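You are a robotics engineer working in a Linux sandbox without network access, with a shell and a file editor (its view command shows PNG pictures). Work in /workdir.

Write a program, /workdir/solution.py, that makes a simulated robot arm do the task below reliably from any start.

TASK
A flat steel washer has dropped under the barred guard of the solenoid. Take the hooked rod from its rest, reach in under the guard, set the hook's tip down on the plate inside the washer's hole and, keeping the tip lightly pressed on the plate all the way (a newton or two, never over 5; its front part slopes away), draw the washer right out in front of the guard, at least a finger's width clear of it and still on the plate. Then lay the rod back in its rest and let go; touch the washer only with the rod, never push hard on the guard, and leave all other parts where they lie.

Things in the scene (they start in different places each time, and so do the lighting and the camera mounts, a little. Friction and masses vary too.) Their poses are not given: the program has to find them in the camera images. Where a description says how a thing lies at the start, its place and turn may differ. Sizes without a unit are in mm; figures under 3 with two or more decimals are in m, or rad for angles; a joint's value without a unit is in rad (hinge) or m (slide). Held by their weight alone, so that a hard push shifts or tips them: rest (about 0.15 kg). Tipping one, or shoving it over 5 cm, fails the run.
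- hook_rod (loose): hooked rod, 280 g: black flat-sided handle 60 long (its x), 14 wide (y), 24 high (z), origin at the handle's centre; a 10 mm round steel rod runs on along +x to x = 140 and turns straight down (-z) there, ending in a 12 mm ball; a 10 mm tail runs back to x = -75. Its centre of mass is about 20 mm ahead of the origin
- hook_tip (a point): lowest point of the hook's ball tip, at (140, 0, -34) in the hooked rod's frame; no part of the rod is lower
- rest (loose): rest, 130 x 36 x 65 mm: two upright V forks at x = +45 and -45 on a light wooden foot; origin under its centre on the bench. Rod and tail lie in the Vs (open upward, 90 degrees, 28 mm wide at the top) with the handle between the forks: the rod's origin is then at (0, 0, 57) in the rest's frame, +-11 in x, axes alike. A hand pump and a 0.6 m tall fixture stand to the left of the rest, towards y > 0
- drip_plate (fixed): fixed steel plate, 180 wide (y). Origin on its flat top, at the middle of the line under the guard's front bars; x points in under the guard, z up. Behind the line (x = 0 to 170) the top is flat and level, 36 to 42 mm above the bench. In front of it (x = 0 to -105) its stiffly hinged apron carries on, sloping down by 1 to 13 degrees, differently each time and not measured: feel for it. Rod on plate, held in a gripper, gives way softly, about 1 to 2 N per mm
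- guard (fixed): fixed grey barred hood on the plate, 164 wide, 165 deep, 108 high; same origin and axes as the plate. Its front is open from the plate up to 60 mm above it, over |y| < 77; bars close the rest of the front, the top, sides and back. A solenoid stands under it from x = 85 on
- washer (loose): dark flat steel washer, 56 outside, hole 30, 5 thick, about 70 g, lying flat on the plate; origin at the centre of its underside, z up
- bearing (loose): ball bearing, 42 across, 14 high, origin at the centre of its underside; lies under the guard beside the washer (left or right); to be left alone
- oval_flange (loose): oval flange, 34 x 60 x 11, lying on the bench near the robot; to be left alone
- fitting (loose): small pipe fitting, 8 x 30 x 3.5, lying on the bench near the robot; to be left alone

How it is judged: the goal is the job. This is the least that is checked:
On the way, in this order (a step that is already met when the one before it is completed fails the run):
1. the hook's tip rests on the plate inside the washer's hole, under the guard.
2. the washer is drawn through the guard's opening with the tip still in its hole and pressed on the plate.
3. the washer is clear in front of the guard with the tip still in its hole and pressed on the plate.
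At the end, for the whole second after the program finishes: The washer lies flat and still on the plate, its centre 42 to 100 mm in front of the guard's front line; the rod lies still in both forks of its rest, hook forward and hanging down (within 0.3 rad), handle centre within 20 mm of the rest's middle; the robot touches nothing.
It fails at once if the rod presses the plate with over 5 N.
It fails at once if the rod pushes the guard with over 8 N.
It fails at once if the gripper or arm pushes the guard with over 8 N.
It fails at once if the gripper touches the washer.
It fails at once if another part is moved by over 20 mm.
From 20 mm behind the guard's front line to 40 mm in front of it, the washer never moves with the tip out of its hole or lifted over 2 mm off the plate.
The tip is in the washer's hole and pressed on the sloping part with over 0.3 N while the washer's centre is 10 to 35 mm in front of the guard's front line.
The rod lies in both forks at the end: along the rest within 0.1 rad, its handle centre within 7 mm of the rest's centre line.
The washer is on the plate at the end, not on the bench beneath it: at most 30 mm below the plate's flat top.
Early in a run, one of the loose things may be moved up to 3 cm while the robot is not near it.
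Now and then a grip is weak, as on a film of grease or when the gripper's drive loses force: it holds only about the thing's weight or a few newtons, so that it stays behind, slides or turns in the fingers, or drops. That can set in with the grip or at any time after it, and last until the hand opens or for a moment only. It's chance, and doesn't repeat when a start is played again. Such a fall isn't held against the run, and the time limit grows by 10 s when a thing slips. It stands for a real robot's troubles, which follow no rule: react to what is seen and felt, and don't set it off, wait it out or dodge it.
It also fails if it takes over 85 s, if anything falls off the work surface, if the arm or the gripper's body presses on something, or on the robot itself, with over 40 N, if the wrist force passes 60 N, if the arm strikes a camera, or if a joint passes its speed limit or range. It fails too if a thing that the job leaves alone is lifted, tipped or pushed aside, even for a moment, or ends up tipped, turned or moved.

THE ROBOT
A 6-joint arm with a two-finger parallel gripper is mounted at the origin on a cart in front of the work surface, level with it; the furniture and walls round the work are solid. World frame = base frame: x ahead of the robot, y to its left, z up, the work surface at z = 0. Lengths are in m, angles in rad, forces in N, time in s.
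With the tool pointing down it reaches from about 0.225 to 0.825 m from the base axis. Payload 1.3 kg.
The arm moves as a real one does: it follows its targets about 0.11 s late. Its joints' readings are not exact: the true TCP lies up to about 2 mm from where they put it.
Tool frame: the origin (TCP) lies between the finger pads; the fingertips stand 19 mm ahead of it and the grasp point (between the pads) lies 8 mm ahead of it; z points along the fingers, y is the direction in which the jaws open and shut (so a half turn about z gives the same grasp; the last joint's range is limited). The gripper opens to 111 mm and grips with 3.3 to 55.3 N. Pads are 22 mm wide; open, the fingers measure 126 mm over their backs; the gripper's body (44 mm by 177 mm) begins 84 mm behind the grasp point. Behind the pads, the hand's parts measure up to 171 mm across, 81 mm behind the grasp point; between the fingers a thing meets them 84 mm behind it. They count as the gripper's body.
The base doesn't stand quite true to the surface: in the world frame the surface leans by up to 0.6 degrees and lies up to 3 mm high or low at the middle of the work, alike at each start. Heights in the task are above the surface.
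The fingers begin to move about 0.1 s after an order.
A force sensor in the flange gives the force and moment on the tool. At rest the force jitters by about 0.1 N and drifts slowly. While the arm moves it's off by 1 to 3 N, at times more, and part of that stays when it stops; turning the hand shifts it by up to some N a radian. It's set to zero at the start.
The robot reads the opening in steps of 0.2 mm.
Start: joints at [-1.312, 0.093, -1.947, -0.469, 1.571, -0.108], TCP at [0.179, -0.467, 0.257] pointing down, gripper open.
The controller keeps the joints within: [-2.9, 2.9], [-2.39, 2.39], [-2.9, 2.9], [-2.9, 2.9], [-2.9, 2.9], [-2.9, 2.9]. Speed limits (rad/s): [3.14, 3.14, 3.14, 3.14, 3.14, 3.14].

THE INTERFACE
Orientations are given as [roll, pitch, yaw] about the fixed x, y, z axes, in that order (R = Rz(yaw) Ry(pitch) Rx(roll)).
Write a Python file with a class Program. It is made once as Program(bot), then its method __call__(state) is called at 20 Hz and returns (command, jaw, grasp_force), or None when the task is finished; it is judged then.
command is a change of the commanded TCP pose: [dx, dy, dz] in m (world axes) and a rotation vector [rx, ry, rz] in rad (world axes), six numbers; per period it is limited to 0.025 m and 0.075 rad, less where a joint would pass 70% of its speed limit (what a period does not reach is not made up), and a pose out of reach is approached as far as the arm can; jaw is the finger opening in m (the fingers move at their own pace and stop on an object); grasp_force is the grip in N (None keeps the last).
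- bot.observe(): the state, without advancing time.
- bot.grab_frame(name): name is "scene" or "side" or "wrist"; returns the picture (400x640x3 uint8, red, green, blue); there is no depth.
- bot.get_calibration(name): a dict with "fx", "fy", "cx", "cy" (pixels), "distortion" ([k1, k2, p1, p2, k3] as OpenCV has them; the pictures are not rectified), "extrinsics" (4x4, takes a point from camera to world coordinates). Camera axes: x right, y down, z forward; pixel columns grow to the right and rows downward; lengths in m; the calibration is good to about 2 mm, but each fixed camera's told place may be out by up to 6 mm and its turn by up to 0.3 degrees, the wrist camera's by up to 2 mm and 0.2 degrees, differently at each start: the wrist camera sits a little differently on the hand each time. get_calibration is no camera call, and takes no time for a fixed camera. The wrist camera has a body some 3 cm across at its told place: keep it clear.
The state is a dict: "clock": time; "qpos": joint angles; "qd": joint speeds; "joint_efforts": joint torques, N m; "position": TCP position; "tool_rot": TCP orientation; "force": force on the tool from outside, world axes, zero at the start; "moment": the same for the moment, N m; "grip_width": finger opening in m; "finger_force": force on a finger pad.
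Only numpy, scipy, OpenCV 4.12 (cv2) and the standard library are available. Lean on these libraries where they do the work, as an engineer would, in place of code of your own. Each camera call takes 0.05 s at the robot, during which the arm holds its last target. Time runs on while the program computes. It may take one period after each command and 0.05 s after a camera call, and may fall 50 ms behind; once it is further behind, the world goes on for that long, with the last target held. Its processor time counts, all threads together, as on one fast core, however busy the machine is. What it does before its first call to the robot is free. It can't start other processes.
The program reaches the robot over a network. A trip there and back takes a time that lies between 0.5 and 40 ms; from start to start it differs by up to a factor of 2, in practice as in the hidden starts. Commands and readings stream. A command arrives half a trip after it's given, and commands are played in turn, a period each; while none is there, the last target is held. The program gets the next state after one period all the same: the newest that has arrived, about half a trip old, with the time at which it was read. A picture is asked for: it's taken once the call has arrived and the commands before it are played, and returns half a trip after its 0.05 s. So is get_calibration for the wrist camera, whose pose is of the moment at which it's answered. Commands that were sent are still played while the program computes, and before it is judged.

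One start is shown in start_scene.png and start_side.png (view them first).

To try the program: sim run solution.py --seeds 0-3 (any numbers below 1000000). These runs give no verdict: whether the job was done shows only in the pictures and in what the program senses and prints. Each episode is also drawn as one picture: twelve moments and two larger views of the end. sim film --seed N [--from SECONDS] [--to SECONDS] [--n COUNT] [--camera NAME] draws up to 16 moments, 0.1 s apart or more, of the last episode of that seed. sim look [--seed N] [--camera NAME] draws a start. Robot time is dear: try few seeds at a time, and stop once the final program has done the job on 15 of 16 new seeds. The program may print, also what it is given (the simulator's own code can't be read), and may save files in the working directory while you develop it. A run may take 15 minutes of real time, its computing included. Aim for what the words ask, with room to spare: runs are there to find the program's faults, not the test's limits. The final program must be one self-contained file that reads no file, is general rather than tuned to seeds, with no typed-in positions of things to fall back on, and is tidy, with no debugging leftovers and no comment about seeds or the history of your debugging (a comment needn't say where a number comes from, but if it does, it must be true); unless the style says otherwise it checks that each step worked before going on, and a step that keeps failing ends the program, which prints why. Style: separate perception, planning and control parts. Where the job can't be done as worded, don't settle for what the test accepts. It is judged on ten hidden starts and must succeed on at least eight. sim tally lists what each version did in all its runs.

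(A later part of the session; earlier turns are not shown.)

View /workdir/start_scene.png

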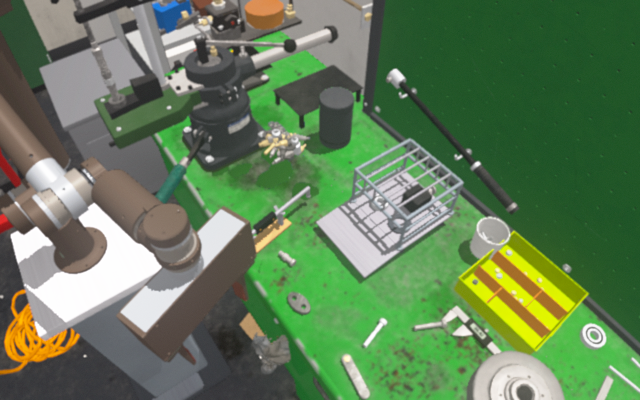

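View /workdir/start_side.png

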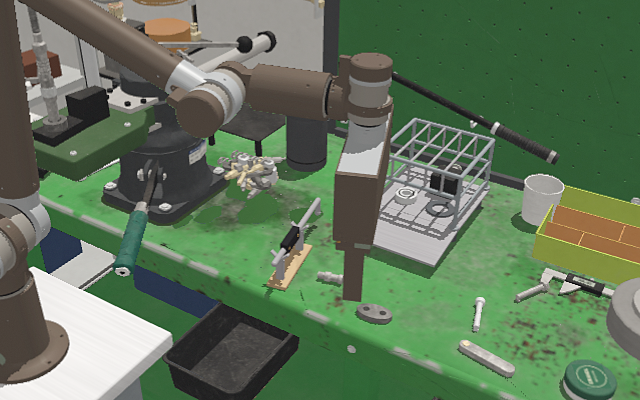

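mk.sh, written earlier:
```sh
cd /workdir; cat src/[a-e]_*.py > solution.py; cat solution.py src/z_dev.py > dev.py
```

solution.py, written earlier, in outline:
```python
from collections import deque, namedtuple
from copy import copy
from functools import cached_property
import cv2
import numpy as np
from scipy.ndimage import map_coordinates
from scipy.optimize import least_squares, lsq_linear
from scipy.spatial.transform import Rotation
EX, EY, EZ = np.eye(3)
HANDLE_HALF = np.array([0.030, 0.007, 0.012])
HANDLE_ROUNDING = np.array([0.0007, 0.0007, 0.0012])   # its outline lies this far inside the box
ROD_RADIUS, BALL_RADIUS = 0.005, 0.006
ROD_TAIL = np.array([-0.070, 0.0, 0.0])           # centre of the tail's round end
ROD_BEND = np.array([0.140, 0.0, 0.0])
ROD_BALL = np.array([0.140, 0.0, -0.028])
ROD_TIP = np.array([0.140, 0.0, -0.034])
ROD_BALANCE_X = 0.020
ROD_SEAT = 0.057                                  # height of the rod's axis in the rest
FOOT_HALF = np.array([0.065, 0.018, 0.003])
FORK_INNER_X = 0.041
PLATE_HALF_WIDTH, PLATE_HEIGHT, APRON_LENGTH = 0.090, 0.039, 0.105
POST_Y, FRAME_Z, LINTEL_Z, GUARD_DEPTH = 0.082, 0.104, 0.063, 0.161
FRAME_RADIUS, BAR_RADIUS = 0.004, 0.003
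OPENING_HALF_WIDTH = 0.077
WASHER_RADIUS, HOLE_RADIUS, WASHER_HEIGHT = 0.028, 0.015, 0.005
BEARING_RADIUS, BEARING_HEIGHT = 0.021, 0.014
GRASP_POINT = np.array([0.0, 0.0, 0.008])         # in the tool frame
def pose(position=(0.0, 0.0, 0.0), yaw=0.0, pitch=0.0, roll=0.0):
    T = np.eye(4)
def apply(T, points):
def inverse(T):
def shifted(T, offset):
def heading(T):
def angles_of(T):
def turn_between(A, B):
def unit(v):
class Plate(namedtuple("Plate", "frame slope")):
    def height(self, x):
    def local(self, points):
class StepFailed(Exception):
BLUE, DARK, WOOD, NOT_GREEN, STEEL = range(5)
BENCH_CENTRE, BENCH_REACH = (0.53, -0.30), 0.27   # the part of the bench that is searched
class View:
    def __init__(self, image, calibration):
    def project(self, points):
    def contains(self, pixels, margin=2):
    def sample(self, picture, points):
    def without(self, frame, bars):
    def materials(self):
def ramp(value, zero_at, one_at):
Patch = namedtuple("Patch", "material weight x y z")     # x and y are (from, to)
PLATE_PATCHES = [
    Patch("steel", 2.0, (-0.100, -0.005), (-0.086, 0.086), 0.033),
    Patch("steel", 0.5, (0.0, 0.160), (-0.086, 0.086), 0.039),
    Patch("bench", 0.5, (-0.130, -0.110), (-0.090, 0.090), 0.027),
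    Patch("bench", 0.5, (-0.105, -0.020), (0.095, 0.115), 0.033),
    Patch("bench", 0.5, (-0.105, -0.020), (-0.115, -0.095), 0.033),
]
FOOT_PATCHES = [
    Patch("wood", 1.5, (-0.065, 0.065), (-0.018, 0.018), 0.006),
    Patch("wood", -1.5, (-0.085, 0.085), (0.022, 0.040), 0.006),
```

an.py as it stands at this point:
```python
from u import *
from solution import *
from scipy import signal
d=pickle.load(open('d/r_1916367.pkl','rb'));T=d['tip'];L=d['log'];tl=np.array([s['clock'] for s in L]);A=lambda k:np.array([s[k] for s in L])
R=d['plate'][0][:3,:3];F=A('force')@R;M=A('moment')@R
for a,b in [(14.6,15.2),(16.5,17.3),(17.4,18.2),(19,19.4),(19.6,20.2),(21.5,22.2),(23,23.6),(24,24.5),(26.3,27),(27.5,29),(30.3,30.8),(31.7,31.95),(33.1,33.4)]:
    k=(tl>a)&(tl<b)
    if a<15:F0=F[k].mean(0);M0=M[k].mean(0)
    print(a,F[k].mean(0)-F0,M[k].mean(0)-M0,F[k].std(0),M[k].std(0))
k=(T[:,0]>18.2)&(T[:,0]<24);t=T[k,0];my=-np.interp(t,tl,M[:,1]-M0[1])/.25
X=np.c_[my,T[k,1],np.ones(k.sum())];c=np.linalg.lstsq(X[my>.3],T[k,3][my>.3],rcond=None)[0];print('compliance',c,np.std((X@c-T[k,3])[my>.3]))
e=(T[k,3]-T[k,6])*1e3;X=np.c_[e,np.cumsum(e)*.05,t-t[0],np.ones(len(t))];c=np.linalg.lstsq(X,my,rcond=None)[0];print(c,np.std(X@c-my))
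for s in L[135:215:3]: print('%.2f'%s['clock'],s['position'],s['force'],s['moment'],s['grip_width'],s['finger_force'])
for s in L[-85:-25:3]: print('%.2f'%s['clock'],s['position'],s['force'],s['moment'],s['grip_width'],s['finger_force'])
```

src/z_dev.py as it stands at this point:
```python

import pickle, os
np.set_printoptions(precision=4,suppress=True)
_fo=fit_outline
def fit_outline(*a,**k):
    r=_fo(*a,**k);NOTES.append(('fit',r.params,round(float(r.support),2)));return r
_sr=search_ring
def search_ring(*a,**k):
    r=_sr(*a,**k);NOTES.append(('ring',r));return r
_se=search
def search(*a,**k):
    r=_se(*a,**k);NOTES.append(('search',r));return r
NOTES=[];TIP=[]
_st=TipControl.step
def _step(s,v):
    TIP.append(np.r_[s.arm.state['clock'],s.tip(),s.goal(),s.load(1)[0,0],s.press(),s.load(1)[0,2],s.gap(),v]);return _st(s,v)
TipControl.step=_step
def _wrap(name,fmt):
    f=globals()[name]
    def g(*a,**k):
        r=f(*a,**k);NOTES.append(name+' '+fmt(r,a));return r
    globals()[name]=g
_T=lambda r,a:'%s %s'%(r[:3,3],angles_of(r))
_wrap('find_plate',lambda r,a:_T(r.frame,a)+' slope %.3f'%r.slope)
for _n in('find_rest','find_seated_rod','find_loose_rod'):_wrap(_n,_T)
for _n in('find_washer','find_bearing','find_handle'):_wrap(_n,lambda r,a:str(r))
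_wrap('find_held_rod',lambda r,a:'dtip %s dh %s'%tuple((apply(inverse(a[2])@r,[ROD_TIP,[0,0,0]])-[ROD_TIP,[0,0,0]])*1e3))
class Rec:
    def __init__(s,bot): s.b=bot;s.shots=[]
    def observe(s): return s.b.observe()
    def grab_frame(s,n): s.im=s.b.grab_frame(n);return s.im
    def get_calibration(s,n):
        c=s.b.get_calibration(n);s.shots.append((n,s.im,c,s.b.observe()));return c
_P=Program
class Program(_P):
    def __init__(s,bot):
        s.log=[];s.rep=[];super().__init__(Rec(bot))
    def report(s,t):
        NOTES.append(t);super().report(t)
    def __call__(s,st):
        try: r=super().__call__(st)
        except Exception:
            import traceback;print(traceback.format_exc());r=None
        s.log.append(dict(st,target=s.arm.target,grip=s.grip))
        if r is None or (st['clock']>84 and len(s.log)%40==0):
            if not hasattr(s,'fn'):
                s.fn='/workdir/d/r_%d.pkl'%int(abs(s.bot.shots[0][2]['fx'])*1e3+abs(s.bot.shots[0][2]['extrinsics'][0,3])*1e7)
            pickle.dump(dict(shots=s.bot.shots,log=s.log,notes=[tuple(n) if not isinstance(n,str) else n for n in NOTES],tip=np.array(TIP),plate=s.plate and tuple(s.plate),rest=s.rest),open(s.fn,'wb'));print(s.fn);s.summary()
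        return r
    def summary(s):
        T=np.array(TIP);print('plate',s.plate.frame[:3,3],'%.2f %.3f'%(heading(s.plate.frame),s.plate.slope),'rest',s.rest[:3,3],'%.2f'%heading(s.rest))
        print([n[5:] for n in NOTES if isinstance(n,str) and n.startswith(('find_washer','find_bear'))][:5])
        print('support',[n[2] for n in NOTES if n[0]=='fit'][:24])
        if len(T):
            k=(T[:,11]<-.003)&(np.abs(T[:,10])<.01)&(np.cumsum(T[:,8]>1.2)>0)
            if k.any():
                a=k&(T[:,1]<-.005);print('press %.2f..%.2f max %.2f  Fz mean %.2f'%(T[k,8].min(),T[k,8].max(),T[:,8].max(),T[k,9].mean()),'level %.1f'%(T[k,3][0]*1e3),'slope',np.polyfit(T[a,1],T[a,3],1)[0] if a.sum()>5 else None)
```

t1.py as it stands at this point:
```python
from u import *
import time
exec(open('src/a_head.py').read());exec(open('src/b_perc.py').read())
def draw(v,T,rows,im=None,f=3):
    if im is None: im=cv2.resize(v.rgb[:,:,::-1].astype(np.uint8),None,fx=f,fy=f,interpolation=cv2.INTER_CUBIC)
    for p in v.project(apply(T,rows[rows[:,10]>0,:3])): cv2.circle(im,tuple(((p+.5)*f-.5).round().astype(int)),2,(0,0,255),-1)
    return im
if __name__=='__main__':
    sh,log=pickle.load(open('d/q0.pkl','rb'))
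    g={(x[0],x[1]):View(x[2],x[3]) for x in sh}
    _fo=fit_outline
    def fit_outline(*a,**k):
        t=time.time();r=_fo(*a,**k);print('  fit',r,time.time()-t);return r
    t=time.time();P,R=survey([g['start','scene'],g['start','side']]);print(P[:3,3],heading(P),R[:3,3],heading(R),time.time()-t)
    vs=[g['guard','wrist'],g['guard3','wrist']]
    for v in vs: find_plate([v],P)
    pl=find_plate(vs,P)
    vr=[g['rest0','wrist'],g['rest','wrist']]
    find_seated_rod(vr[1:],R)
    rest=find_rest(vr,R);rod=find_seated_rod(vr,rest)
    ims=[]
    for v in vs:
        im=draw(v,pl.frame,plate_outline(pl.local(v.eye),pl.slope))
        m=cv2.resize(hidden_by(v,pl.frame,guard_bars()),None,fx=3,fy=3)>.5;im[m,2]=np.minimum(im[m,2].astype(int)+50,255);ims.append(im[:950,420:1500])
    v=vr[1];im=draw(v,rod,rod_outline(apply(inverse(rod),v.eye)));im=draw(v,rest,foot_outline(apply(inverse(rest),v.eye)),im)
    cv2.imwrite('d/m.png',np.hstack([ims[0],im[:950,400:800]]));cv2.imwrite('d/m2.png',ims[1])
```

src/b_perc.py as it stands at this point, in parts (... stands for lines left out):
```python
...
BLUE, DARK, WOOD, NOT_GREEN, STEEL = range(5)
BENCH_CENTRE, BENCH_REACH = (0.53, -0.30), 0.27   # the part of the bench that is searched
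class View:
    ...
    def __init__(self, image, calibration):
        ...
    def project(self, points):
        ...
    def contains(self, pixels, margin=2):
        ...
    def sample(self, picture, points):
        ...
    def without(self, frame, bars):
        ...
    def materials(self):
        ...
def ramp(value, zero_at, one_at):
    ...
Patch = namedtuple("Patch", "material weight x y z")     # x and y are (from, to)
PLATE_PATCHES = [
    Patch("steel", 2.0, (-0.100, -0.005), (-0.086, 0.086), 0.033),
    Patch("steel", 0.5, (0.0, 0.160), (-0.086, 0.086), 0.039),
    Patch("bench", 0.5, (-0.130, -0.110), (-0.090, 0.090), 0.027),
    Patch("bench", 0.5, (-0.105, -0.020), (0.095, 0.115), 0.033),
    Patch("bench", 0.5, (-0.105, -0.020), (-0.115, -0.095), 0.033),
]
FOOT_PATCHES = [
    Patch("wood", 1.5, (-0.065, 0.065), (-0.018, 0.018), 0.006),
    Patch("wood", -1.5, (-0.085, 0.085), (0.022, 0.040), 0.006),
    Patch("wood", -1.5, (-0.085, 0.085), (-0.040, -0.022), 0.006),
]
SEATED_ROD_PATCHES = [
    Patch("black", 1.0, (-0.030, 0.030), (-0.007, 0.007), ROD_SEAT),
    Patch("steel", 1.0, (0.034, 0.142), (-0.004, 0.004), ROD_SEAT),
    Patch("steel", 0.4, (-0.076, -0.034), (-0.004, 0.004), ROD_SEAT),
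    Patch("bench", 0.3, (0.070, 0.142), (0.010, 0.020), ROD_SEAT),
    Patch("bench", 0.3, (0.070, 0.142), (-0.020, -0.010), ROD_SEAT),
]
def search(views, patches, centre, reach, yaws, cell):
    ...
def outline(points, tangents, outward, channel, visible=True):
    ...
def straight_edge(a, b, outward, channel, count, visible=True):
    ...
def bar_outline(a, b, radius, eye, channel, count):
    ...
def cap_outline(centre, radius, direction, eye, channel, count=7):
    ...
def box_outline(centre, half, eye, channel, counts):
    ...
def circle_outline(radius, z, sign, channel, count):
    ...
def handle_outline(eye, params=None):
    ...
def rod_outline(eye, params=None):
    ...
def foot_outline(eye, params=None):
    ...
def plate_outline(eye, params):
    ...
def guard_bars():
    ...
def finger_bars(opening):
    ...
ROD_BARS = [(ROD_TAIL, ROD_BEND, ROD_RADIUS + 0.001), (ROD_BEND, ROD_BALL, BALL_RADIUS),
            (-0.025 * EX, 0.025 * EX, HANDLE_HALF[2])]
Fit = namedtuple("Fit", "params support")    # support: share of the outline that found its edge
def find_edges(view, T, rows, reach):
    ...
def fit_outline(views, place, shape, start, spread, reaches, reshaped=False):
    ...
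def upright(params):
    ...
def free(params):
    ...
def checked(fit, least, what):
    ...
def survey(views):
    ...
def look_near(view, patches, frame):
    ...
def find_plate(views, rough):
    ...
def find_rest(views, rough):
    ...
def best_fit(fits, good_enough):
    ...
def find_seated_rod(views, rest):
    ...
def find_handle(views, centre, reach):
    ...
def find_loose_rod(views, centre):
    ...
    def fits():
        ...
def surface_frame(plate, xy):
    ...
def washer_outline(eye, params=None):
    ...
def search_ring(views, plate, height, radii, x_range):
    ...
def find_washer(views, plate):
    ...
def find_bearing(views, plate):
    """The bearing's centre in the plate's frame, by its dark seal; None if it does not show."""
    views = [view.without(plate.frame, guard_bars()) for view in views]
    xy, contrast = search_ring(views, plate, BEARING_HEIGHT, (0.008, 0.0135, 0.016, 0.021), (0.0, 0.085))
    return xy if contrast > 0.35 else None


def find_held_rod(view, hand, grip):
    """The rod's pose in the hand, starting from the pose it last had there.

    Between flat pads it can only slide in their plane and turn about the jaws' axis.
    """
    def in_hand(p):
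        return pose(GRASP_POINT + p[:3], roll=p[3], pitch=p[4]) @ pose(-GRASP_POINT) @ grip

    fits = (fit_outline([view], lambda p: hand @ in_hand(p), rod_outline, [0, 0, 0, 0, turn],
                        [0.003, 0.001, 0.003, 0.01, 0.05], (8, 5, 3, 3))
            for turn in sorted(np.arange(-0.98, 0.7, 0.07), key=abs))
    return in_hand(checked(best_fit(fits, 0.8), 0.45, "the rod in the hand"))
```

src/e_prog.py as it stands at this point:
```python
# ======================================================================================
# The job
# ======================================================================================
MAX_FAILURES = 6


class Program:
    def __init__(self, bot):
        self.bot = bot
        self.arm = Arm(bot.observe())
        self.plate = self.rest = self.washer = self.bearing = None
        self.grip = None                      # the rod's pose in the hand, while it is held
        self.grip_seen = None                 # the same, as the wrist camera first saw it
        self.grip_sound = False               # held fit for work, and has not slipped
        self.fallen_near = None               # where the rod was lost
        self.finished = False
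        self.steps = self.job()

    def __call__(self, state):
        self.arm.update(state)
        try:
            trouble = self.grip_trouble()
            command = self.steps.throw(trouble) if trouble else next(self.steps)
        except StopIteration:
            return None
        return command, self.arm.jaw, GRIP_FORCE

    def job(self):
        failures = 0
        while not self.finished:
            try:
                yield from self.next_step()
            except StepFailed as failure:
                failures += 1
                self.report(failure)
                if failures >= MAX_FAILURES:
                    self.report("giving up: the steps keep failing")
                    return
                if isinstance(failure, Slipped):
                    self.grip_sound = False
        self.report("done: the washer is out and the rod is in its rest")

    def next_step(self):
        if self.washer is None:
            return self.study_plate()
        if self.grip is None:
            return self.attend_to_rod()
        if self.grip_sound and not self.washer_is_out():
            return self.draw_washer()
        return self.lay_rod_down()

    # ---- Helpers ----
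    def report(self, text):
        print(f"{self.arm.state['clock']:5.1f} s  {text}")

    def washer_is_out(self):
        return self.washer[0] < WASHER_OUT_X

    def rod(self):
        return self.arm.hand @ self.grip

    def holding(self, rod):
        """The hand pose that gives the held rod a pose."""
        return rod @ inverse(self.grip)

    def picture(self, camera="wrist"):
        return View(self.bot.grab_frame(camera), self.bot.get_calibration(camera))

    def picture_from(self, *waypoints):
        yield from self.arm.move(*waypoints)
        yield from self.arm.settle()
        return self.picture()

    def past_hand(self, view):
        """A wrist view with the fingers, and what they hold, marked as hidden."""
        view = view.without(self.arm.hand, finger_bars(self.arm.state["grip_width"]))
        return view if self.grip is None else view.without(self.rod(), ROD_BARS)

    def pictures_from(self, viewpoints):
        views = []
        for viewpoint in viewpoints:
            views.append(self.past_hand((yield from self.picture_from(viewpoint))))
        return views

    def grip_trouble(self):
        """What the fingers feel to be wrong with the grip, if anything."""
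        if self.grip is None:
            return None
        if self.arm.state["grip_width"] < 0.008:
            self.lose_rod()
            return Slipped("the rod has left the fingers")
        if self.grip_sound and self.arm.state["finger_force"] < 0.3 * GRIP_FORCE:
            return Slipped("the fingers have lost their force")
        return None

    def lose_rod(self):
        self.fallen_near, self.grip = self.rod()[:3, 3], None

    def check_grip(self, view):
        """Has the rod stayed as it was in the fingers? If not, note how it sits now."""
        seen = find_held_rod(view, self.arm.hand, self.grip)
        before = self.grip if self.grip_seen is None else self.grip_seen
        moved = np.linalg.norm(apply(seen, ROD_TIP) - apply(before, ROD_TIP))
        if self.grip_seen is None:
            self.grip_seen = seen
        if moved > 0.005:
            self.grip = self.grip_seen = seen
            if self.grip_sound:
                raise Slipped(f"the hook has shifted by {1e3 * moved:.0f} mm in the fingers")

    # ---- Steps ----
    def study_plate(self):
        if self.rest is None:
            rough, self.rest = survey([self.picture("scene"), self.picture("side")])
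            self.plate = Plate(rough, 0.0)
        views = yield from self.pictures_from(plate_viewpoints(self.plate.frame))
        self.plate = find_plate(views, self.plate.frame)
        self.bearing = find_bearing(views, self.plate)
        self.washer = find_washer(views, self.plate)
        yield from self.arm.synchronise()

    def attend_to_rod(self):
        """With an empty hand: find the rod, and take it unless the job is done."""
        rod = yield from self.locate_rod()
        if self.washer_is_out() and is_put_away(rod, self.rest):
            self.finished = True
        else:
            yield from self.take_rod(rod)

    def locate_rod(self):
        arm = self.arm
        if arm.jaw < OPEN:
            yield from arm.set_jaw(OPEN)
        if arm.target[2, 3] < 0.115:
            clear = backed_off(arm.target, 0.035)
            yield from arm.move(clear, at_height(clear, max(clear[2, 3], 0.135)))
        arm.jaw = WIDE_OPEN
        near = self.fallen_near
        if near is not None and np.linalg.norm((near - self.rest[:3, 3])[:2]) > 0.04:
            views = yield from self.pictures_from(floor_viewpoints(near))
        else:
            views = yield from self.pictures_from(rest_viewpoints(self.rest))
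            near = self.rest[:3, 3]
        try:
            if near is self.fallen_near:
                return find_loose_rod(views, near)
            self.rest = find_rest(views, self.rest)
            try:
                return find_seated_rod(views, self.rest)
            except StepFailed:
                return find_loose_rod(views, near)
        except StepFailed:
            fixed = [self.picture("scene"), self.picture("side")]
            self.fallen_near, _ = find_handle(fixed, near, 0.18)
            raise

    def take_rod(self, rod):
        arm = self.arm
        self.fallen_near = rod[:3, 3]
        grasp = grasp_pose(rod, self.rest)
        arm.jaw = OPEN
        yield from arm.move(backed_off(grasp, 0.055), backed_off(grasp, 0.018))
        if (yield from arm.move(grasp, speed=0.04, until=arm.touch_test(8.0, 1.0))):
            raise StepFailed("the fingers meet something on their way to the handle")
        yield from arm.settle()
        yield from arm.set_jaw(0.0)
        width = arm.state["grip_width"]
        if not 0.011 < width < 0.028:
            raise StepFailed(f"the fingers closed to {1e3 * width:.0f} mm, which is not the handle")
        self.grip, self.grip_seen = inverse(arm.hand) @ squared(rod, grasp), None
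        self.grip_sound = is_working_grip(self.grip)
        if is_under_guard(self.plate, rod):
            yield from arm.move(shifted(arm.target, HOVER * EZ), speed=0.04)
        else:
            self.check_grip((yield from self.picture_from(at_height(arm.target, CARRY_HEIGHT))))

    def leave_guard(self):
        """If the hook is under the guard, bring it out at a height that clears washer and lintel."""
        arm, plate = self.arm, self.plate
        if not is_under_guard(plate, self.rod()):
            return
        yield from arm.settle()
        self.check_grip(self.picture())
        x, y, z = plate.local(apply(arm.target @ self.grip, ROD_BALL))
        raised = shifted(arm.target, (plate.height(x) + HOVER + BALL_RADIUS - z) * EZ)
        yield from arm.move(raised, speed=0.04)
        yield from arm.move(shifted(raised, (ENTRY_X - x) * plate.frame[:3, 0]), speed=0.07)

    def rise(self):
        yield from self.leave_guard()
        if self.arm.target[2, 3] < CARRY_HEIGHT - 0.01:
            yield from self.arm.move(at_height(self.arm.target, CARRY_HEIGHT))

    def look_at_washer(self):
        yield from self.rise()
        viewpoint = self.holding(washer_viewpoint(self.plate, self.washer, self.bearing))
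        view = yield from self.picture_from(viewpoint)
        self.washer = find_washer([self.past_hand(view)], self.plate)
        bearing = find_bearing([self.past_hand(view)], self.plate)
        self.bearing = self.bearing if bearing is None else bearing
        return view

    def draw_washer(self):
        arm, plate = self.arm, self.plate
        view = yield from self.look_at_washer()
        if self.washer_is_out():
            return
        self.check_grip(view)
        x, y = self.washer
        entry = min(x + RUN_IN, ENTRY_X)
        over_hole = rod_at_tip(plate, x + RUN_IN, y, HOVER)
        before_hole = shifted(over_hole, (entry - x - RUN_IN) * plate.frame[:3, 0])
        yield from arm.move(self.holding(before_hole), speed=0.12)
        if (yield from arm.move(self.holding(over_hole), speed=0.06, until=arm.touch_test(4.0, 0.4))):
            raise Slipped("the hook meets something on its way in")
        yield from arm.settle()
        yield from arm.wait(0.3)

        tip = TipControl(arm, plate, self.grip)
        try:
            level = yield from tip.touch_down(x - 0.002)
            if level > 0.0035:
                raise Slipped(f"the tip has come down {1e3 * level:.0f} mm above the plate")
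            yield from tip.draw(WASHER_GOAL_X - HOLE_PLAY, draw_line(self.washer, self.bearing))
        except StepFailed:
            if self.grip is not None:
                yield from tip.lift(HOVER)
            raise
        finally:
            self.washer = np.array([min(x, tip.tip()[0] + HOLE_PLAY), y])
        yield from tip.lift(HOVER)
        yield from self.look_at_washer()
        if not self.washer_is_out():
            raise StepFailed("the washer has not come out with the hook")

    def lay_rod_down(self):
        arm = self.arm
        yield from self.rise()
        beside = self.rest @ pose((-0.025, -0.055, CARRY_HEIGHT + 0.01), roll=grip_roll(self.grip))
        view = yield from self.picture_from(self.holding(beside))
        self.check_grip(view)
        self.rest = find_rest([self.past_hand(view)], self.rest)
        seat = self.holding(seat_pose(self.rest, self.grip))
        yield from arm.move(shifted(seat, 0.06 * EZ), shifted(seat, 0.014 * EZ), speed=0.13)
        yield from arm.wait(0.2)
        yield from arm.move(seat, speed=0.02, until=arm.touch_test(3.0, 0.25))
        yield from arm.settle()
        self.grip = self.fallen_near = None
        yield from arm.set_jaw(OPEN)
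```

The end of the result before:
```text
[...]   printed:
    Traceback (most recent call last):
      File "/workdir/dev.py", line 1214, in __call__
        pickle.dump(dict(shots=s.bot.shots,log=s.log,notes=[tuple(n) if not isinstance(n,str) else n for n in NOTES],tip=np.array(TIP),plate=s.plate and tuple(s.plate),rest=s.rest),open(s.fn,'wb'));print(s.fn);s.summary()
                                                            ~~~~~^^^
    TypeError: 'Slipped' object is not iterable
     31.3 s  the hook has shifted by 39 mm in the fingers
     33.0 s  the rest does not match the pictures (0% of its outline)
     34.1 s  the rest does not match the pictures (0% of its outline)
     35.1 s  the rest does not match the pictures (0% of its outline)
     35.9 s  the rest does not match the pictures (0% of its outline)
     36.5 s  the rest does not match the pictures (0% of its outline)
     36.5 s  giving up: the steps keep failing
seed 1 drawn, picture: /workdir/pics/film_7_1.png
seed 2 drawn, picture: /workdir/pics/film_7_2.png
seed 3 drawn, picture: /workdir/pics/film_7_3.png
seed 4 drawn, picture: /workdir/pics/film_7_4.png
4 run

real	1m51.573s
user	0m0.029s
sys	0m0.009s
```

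```bash
cd /workdir; sed -i 's/NOTES.append(t);super/NOTES.append(str(t));super/' src/z_dev.py; sh mk.sh; cat > t4.py <<'E'
from t1 import *
import solution as S
from solution import *
d=pickle.load(open('d/r_1916367.pkl','rb'))
grip=[s['grip'] for s in d['log'] if s['grip'] is not None][0]
def H(st): return pose(st['position'],*st['tool_rot'][::-1])
ims=[]
_fo=S.fit_outline
def fo(*a,**k):
    r=_fo(*a,**k);print('  ',r.params,round(r.support,2));return r
S.fit_outline=fo
for i in (6,7,8,9,10,11):
    n,im,c,st=d['shots'][i];v=View(im,c);print(i)
    g=find_held_rod(v,H(st),grip);T=H(st)@g
    ims.append(draw(v,T,rod_outline(apply(inverse(T),v.eye)))[:,780:1030])
cv2.imwrite('d/m.png',np.hstack(ims))
E
python3 t4.py | head -60
```

View /workdir/d/m.png

View /workdir/pics/film_7_4.png

```text
6
   [ 0.0004  0.001  -0.0001 -0.0028 -0.0097] 0.89
7
   [ 0.0011  0.001  -0.002  -0.0018 -0.0221] 0.91
8
   [ 0.0004  0.0009 -0.0004 -0.0011 -0.0211] 0.68
   [ 0.      0.0008 -0.0009  0.0083 -0.0843] 0.79
   [ 0.001   0.0009  0.0001 -0.0111  0.0534] 0.63
   [ 0.0001  0.0009 -0.0024  0.0175 -0.1529] 0.79
   [ 0.0011  0.0009 -0.     -0.0101  0.0539] 0.63
   [-0.0005  0.0008 -0.0025  0.0232 -0.2293] 0.84
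9
   [ 0.0007  0.0009 -0.0008 -0.0006 -0.0121] 0.83
10
   [ 0.0008  0.0009 -0.0011 -0.0026 -0.0145] 0.92
11
   [ 0.0005  0.0009 -0.0003 -0.0031 -0.0112] 0.93
```

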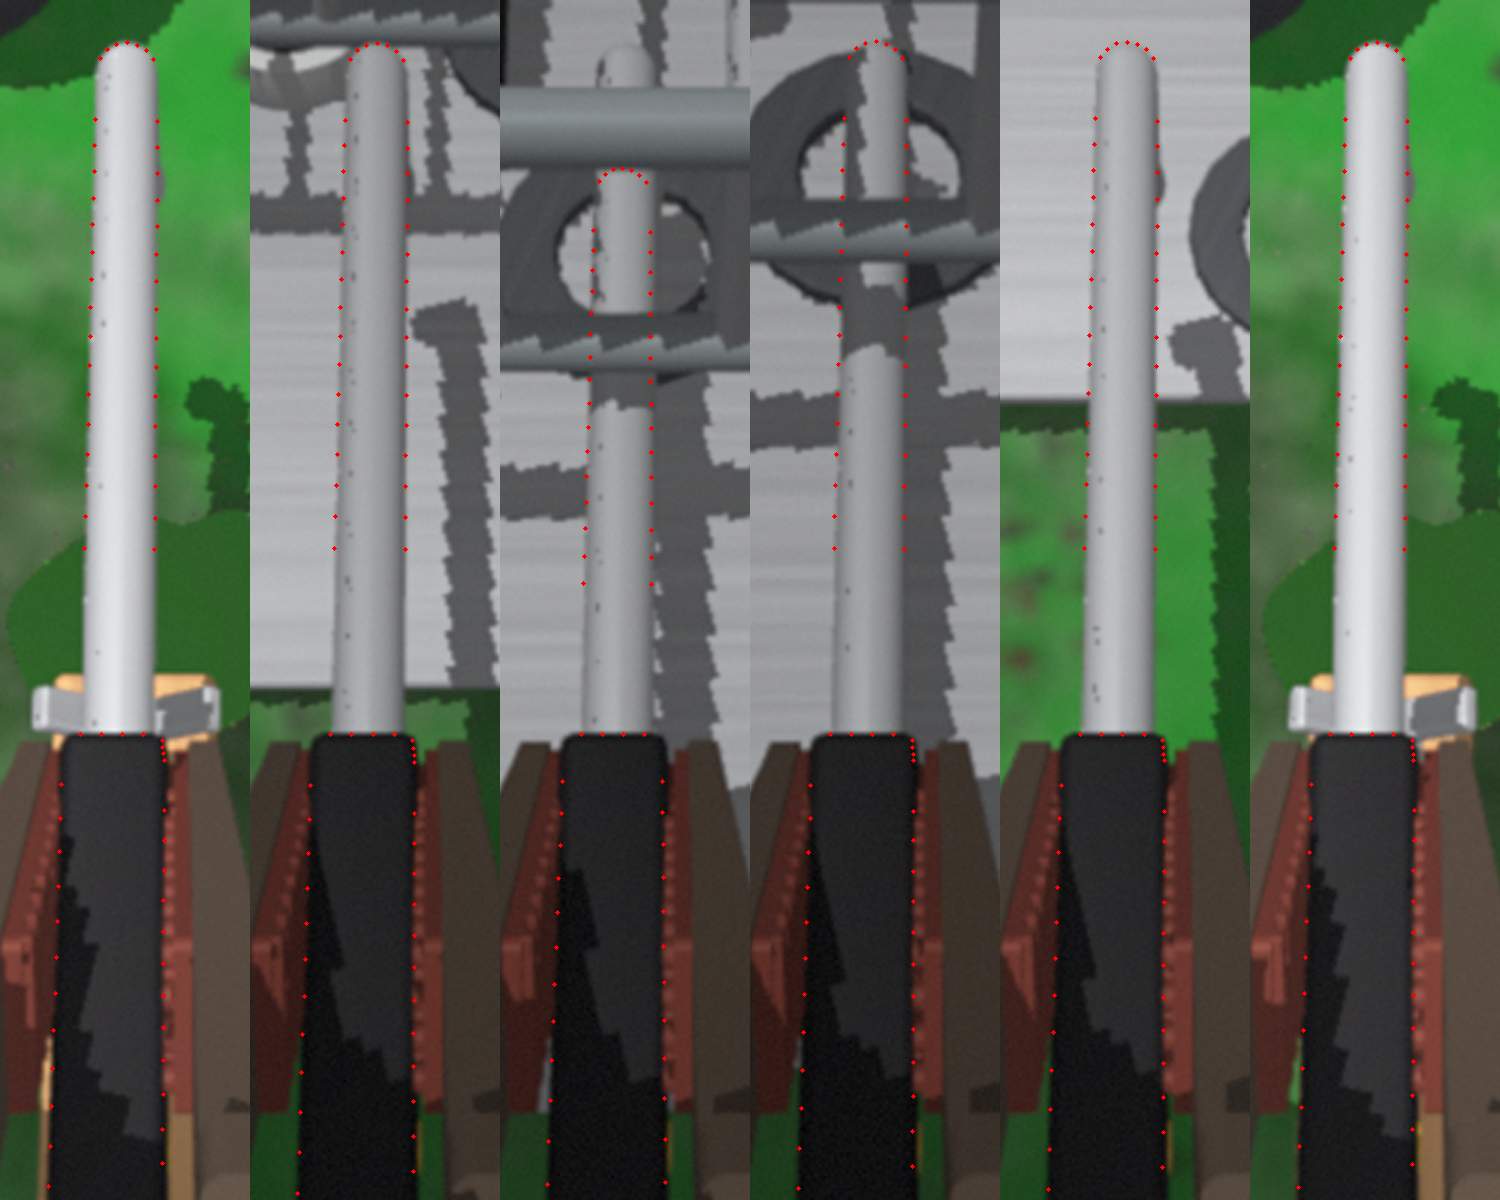

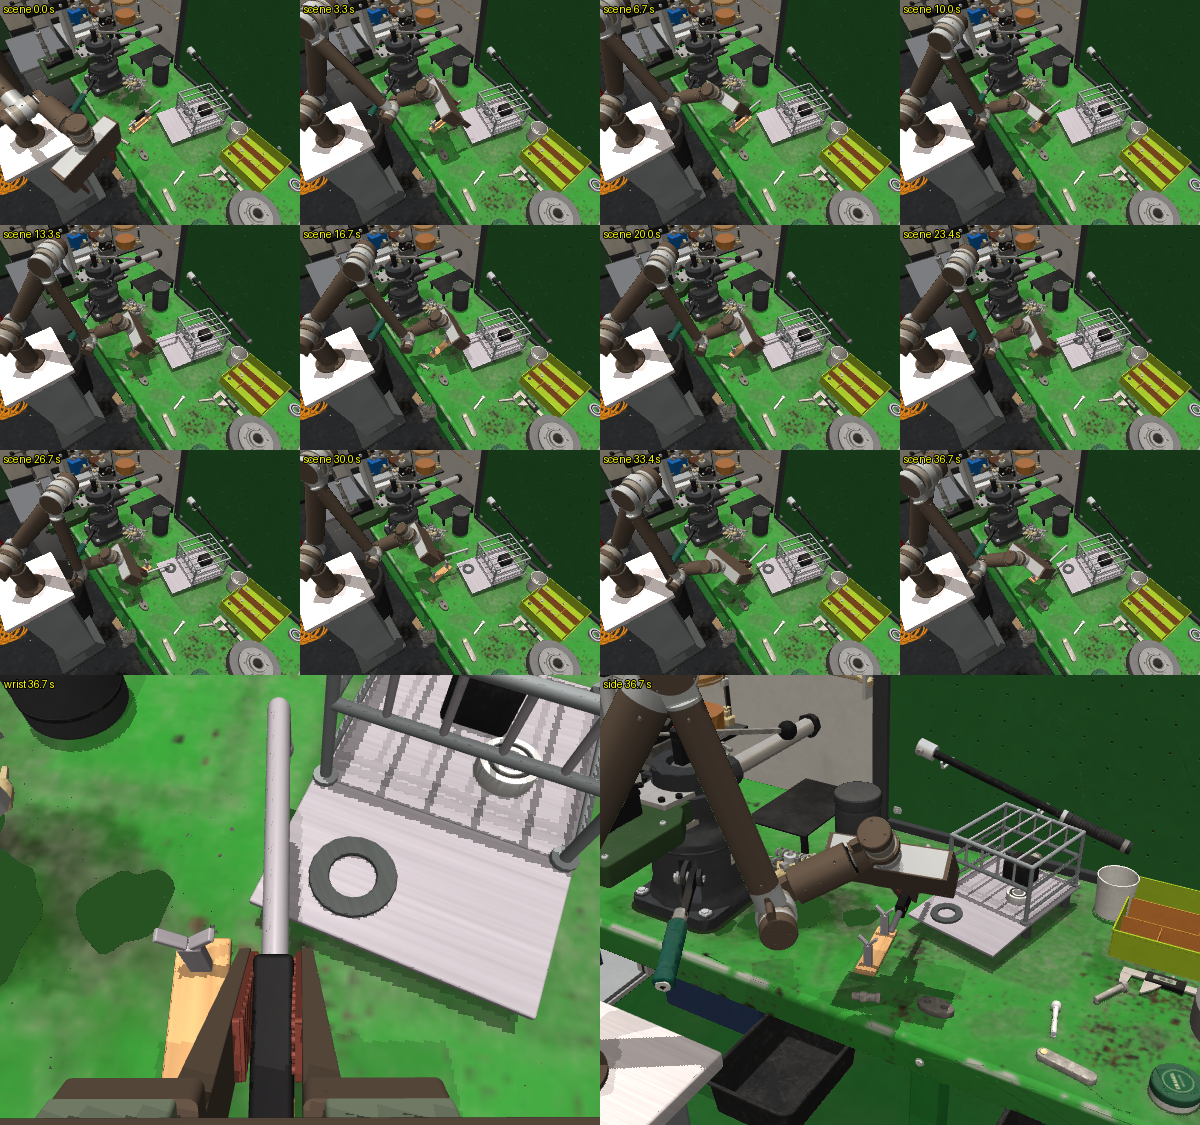

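```bash
cd /workdir; python3 - <<'E'
def edit(p,pairs):
    b=open(p).read()
    for o,n in pairs:
        assert o in b,o
        b=b.replace(o,n)
    open(p,'w').write(b)
b=open('src/b_perc.py').read()
b=b[:b.index("def find_held_rod")]+'''def find_held_rod(view, hand, grip):
    """The rod's pose in the hand, seen against the bench, from the pose it last had there.

    Between flat pads it can only slide in their plane and turn about the jaws' axis.
    """
    def placed(p):
        return hand @ pose(GRASP_POINT + p[:3], roll=p[3], pitch=p[4]) @ pose(-GRASP_POINT) @ grip

    turns = np.arange(-1.1, 0.6, 0.01)
    axis = np.outer([0.130, 0.135, 0.140, 0.149, 0.151, 0.153], EX)
    bench = view.sample(view.materials["bench"], [apply(placed([0, 0, 0, 0, t]), axis) for t in turns])
    ends_here = bench[:, 3:].mean(axis=1) - bench[:, :3].mean(axis=1)
    turn = turns[np.argmax(ends_here - 0.3 * np.abs(turns))] if ends_here.max() > 0.5 else 0.0
    fit = fit_outline([view], placed, rod_outline, [0, 0, 0, 0, turn], [0.002, 0.001, 0.002, 0.01, 0.1],
                      (12, 7, 4, 3, 3))
    return inverse(hand) @ placed(checked(fit, 0.45, "the rod in the hand"))


def handle_front(view, rod):
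    """How far, in pixels, the handle's front edge lies from where the rod's pose puts it."""
    corner = HANDLE_HALF - HANDLE_ROUNDING
    rows = straight_edge(corner * (1, -0.5, 1), corner * (1, 0.5, 1), EX, STEEL, 7)
    edges, normal, _, _ = find_edges(view, rod, rows, 12)
    return np.median(np.sum((edges - view.project(apply(rod, rows[:, :3]))) * normal, axis=1))


'''
open('src/b_perc.py','w').write(b)
b=open('src/e_prog.py').read()
i=b.index("    def check_grip");j=b.index("    # ---- Steps")
b=b[:i]+'''    def measure_grip(self, view):
        """Measure the rod in the hand; return how far its tip is from where it was thought to be."""
        seen = find_held_rod(view, self.arm.hand, self.grip)
        moved = np.linalg.norm(apply(seen, ROD_TIP) - apply(self.grip, ROD_TIP))
        if moved > 0.005:
            self.grip = seen
        self.handle_mark = self.handle_edge(view)
        return moved

    def handle_edge(self, view):
        self.camera = inverse(self.arm.hand) @ view.frame if self.camera is None else self.camera
        return handle_front(view, view.frame @ inverse(self.camera) @ self.grip)

'''+b[j:]
i=b.index("    def leave_guard");j=b.index("    def look_at_washer")
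b=b[:i]+'''    def rise(self):
        """Bring the held rod to carrying height, backing out level if its hook is under the guard."""
        arm, plate = self.arm, self.plate
        if is_under_guard(plate, self.rod()):
            depth = plate.local(apply(self.rod(), ROD_BEND))[0] - ENTRY_X
            yield from arm.move(shifted(arm.target, -depth * plate.frame[:3, 0]), speed=0.07)
        if arm.target[2, 3] < CARRY_HEIGHT - 0.01:
            yield from arm.move(at_height(arm.target, CARRY_HEIGHT))

'''+b[j:]
open('src/e_prog.py','w').write(b)
edit('src/e_prog.py',[
("        self.grip_seen = None                 # the same, as the wrist camera first saw it\n",
 "        self.handle_mark = None               # where the wrist camera last saw the handle's edge\n        self.camera = None                    # the wrist camera's pose on the hand\n"),
("self.grip, self.grip_seen = inverse(arm.hand) @ squared(rod, grasp), None","self.grip = inverse(arm.hand) @ squared(rod, grasp)"),
("""        if is_under_guard(self.plate, rod):
            yield from arm.move(shifted(arm.target, HOVER * EZ), speed=0.04)
        else:
            self.check_grip((yield from self.picture_from(at_height(arm.target, CARRY_HEIGHT))))
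""","""        if is_under_guard(self.plate, rod):
            yield from arm.move(shifted(arm.target, HOVER * EZ), speed=0.04)
        yield from self.rise()
        if self.grip_sound:
            over_rest = self.holding(self.rest @ pose(CARRY_HEIGHT * EZ))
            view = yield from self.picture_from(*([] if lies_in_forks(rod, self.rest) else [over_rest]))
            moved = self.measure_grip(view)
            if moved > 0.007:
                raise Slipped(f"the hook has shifted by {1e3 * moved:.0f} mm in the fingers")
"""),
("        self.check_grip(view)\n        x, y","        if abs(self.handle_edge(view) - self.handle_mark) > 1.0:\n            raise Slipped(\"the handle has shifted in the fingers\")\n        x, y"),
("""        beside = self.rest @ pose((-0.025, -0.055, CARRY_HEIGHT + 0.01), roll=grip_roll(self.grip))
        view = yield from self.picture_from(self.holding(beside))
        self.check_grip(view)
        self.rest = find_rest([self.past_hand(view)], self.rest)
        seat = self.holding(seat_pose(self.rest, self.grip))
        yield from arm.move(shifted(seat, 0.06 * EZ), shifted(seat, 0.014 * EZ), speed=0.13)
""","""        height = CARRY_HEIGHT + (0.01 if self.grip_sound else 0.035)
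        view = yield from self.picture_from(hand_pose(self.rest, (-0.035, -0.085, height)))
        try:
            self.rest = find_rest([self.past_hand(view)], self.rest)
        except StepFailed as failure:
            self.report(f"{failure}; going by where it was last seen")
        over_rest = self.rest @ pose(height * EZ, roll=grip_roll(self.grip))
        view = yield from self.picture_from(self.holding(over_rest))
        if is_camera_grip(self.grip):
            self.measure_grip(view)
        seat = self.holding(seat_pose(self.rest, self.grip))
        yield from arm.move(shifted(seat, 0.05 * EZ), shifted(seat, 0.014 * EZ), speed=0.13)
""".replace("        if is_camera_grip(self.grip):\n    ","")),
("level > 0.0035","level > 0.004"),
])
edit('src/z_dev.py',[("'find_handle')","'find_handle','handle_front')"),("        print('support'","        print([n[5:] for n in NOTES if isinstance(n,str) and n.startswith(('find_held','handle_fr'))])\n        print('support'")])
E
sh mk.sh; cat >> t4.py <<'E'
for i in (6,7,8,9,10,11):
    n,im,c,st=d['shots'][i];v=View(im,c)
    if i==6: cam=inverse(H(st))@v.frame
    print(handle_front(v,v.frame@inverse(cam)@grip),(inverse(H(st))@v.frame)[:3,3]*1e3)
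ims=[]
for i in (2,4,5,10):
    n,im,c,st=d['shots'][i];v=View(im,c).without(H(st),finger_bars(st['grip_width']))
    if i==10:v=v.without(H(st)@grip,ROD_BARS)
    im=im[:,:,::-1].copy();im[v.hidden>0,0]=200;ims.append(im)
cv2.imwrite('d/m.png',np.vstack([np.hstack(ims[:2]),np.hstack(ims[2:])]))
E
python3 t4.py
```

View /workdir/d/m.png

```text
6
   [ 0.0004  0.0009 -0.     -0.0029 -0.0094] 0.89
7
   [ 0.001   0.001  -0.0016 -0.0026 -0.0198] 0.92
8
   [ 0.0004  0.0009 -0.0003 -0.0023 -0.0216] 0.65
9
   [ 0.0006  0.0009 -0.0006 -0.0009 -0.0106] 0.83
10
   [ 0.0007  0.0009 -0.0008 -0.0027 -0.0118] 0.92
11
   [ 0.0005  0.0009 -0.0003 -0.0031 -0.0107] 0.93
1.7788398563861751 [  76.6544    9.5704 -145.0913]
1.7835182100534424 [  76.6843    9.5274 -145.1151]
1.7921688556671163 [  76.6644    9.537  -145.1019]
1.7876364290714344 [  76.6791    9.5408 -145.1102]
1.7864883542060899 [  76.6726    9.5356 -145.1017]
1.7889249473810291 [  76.6624    9.5299 -145.1016]
```

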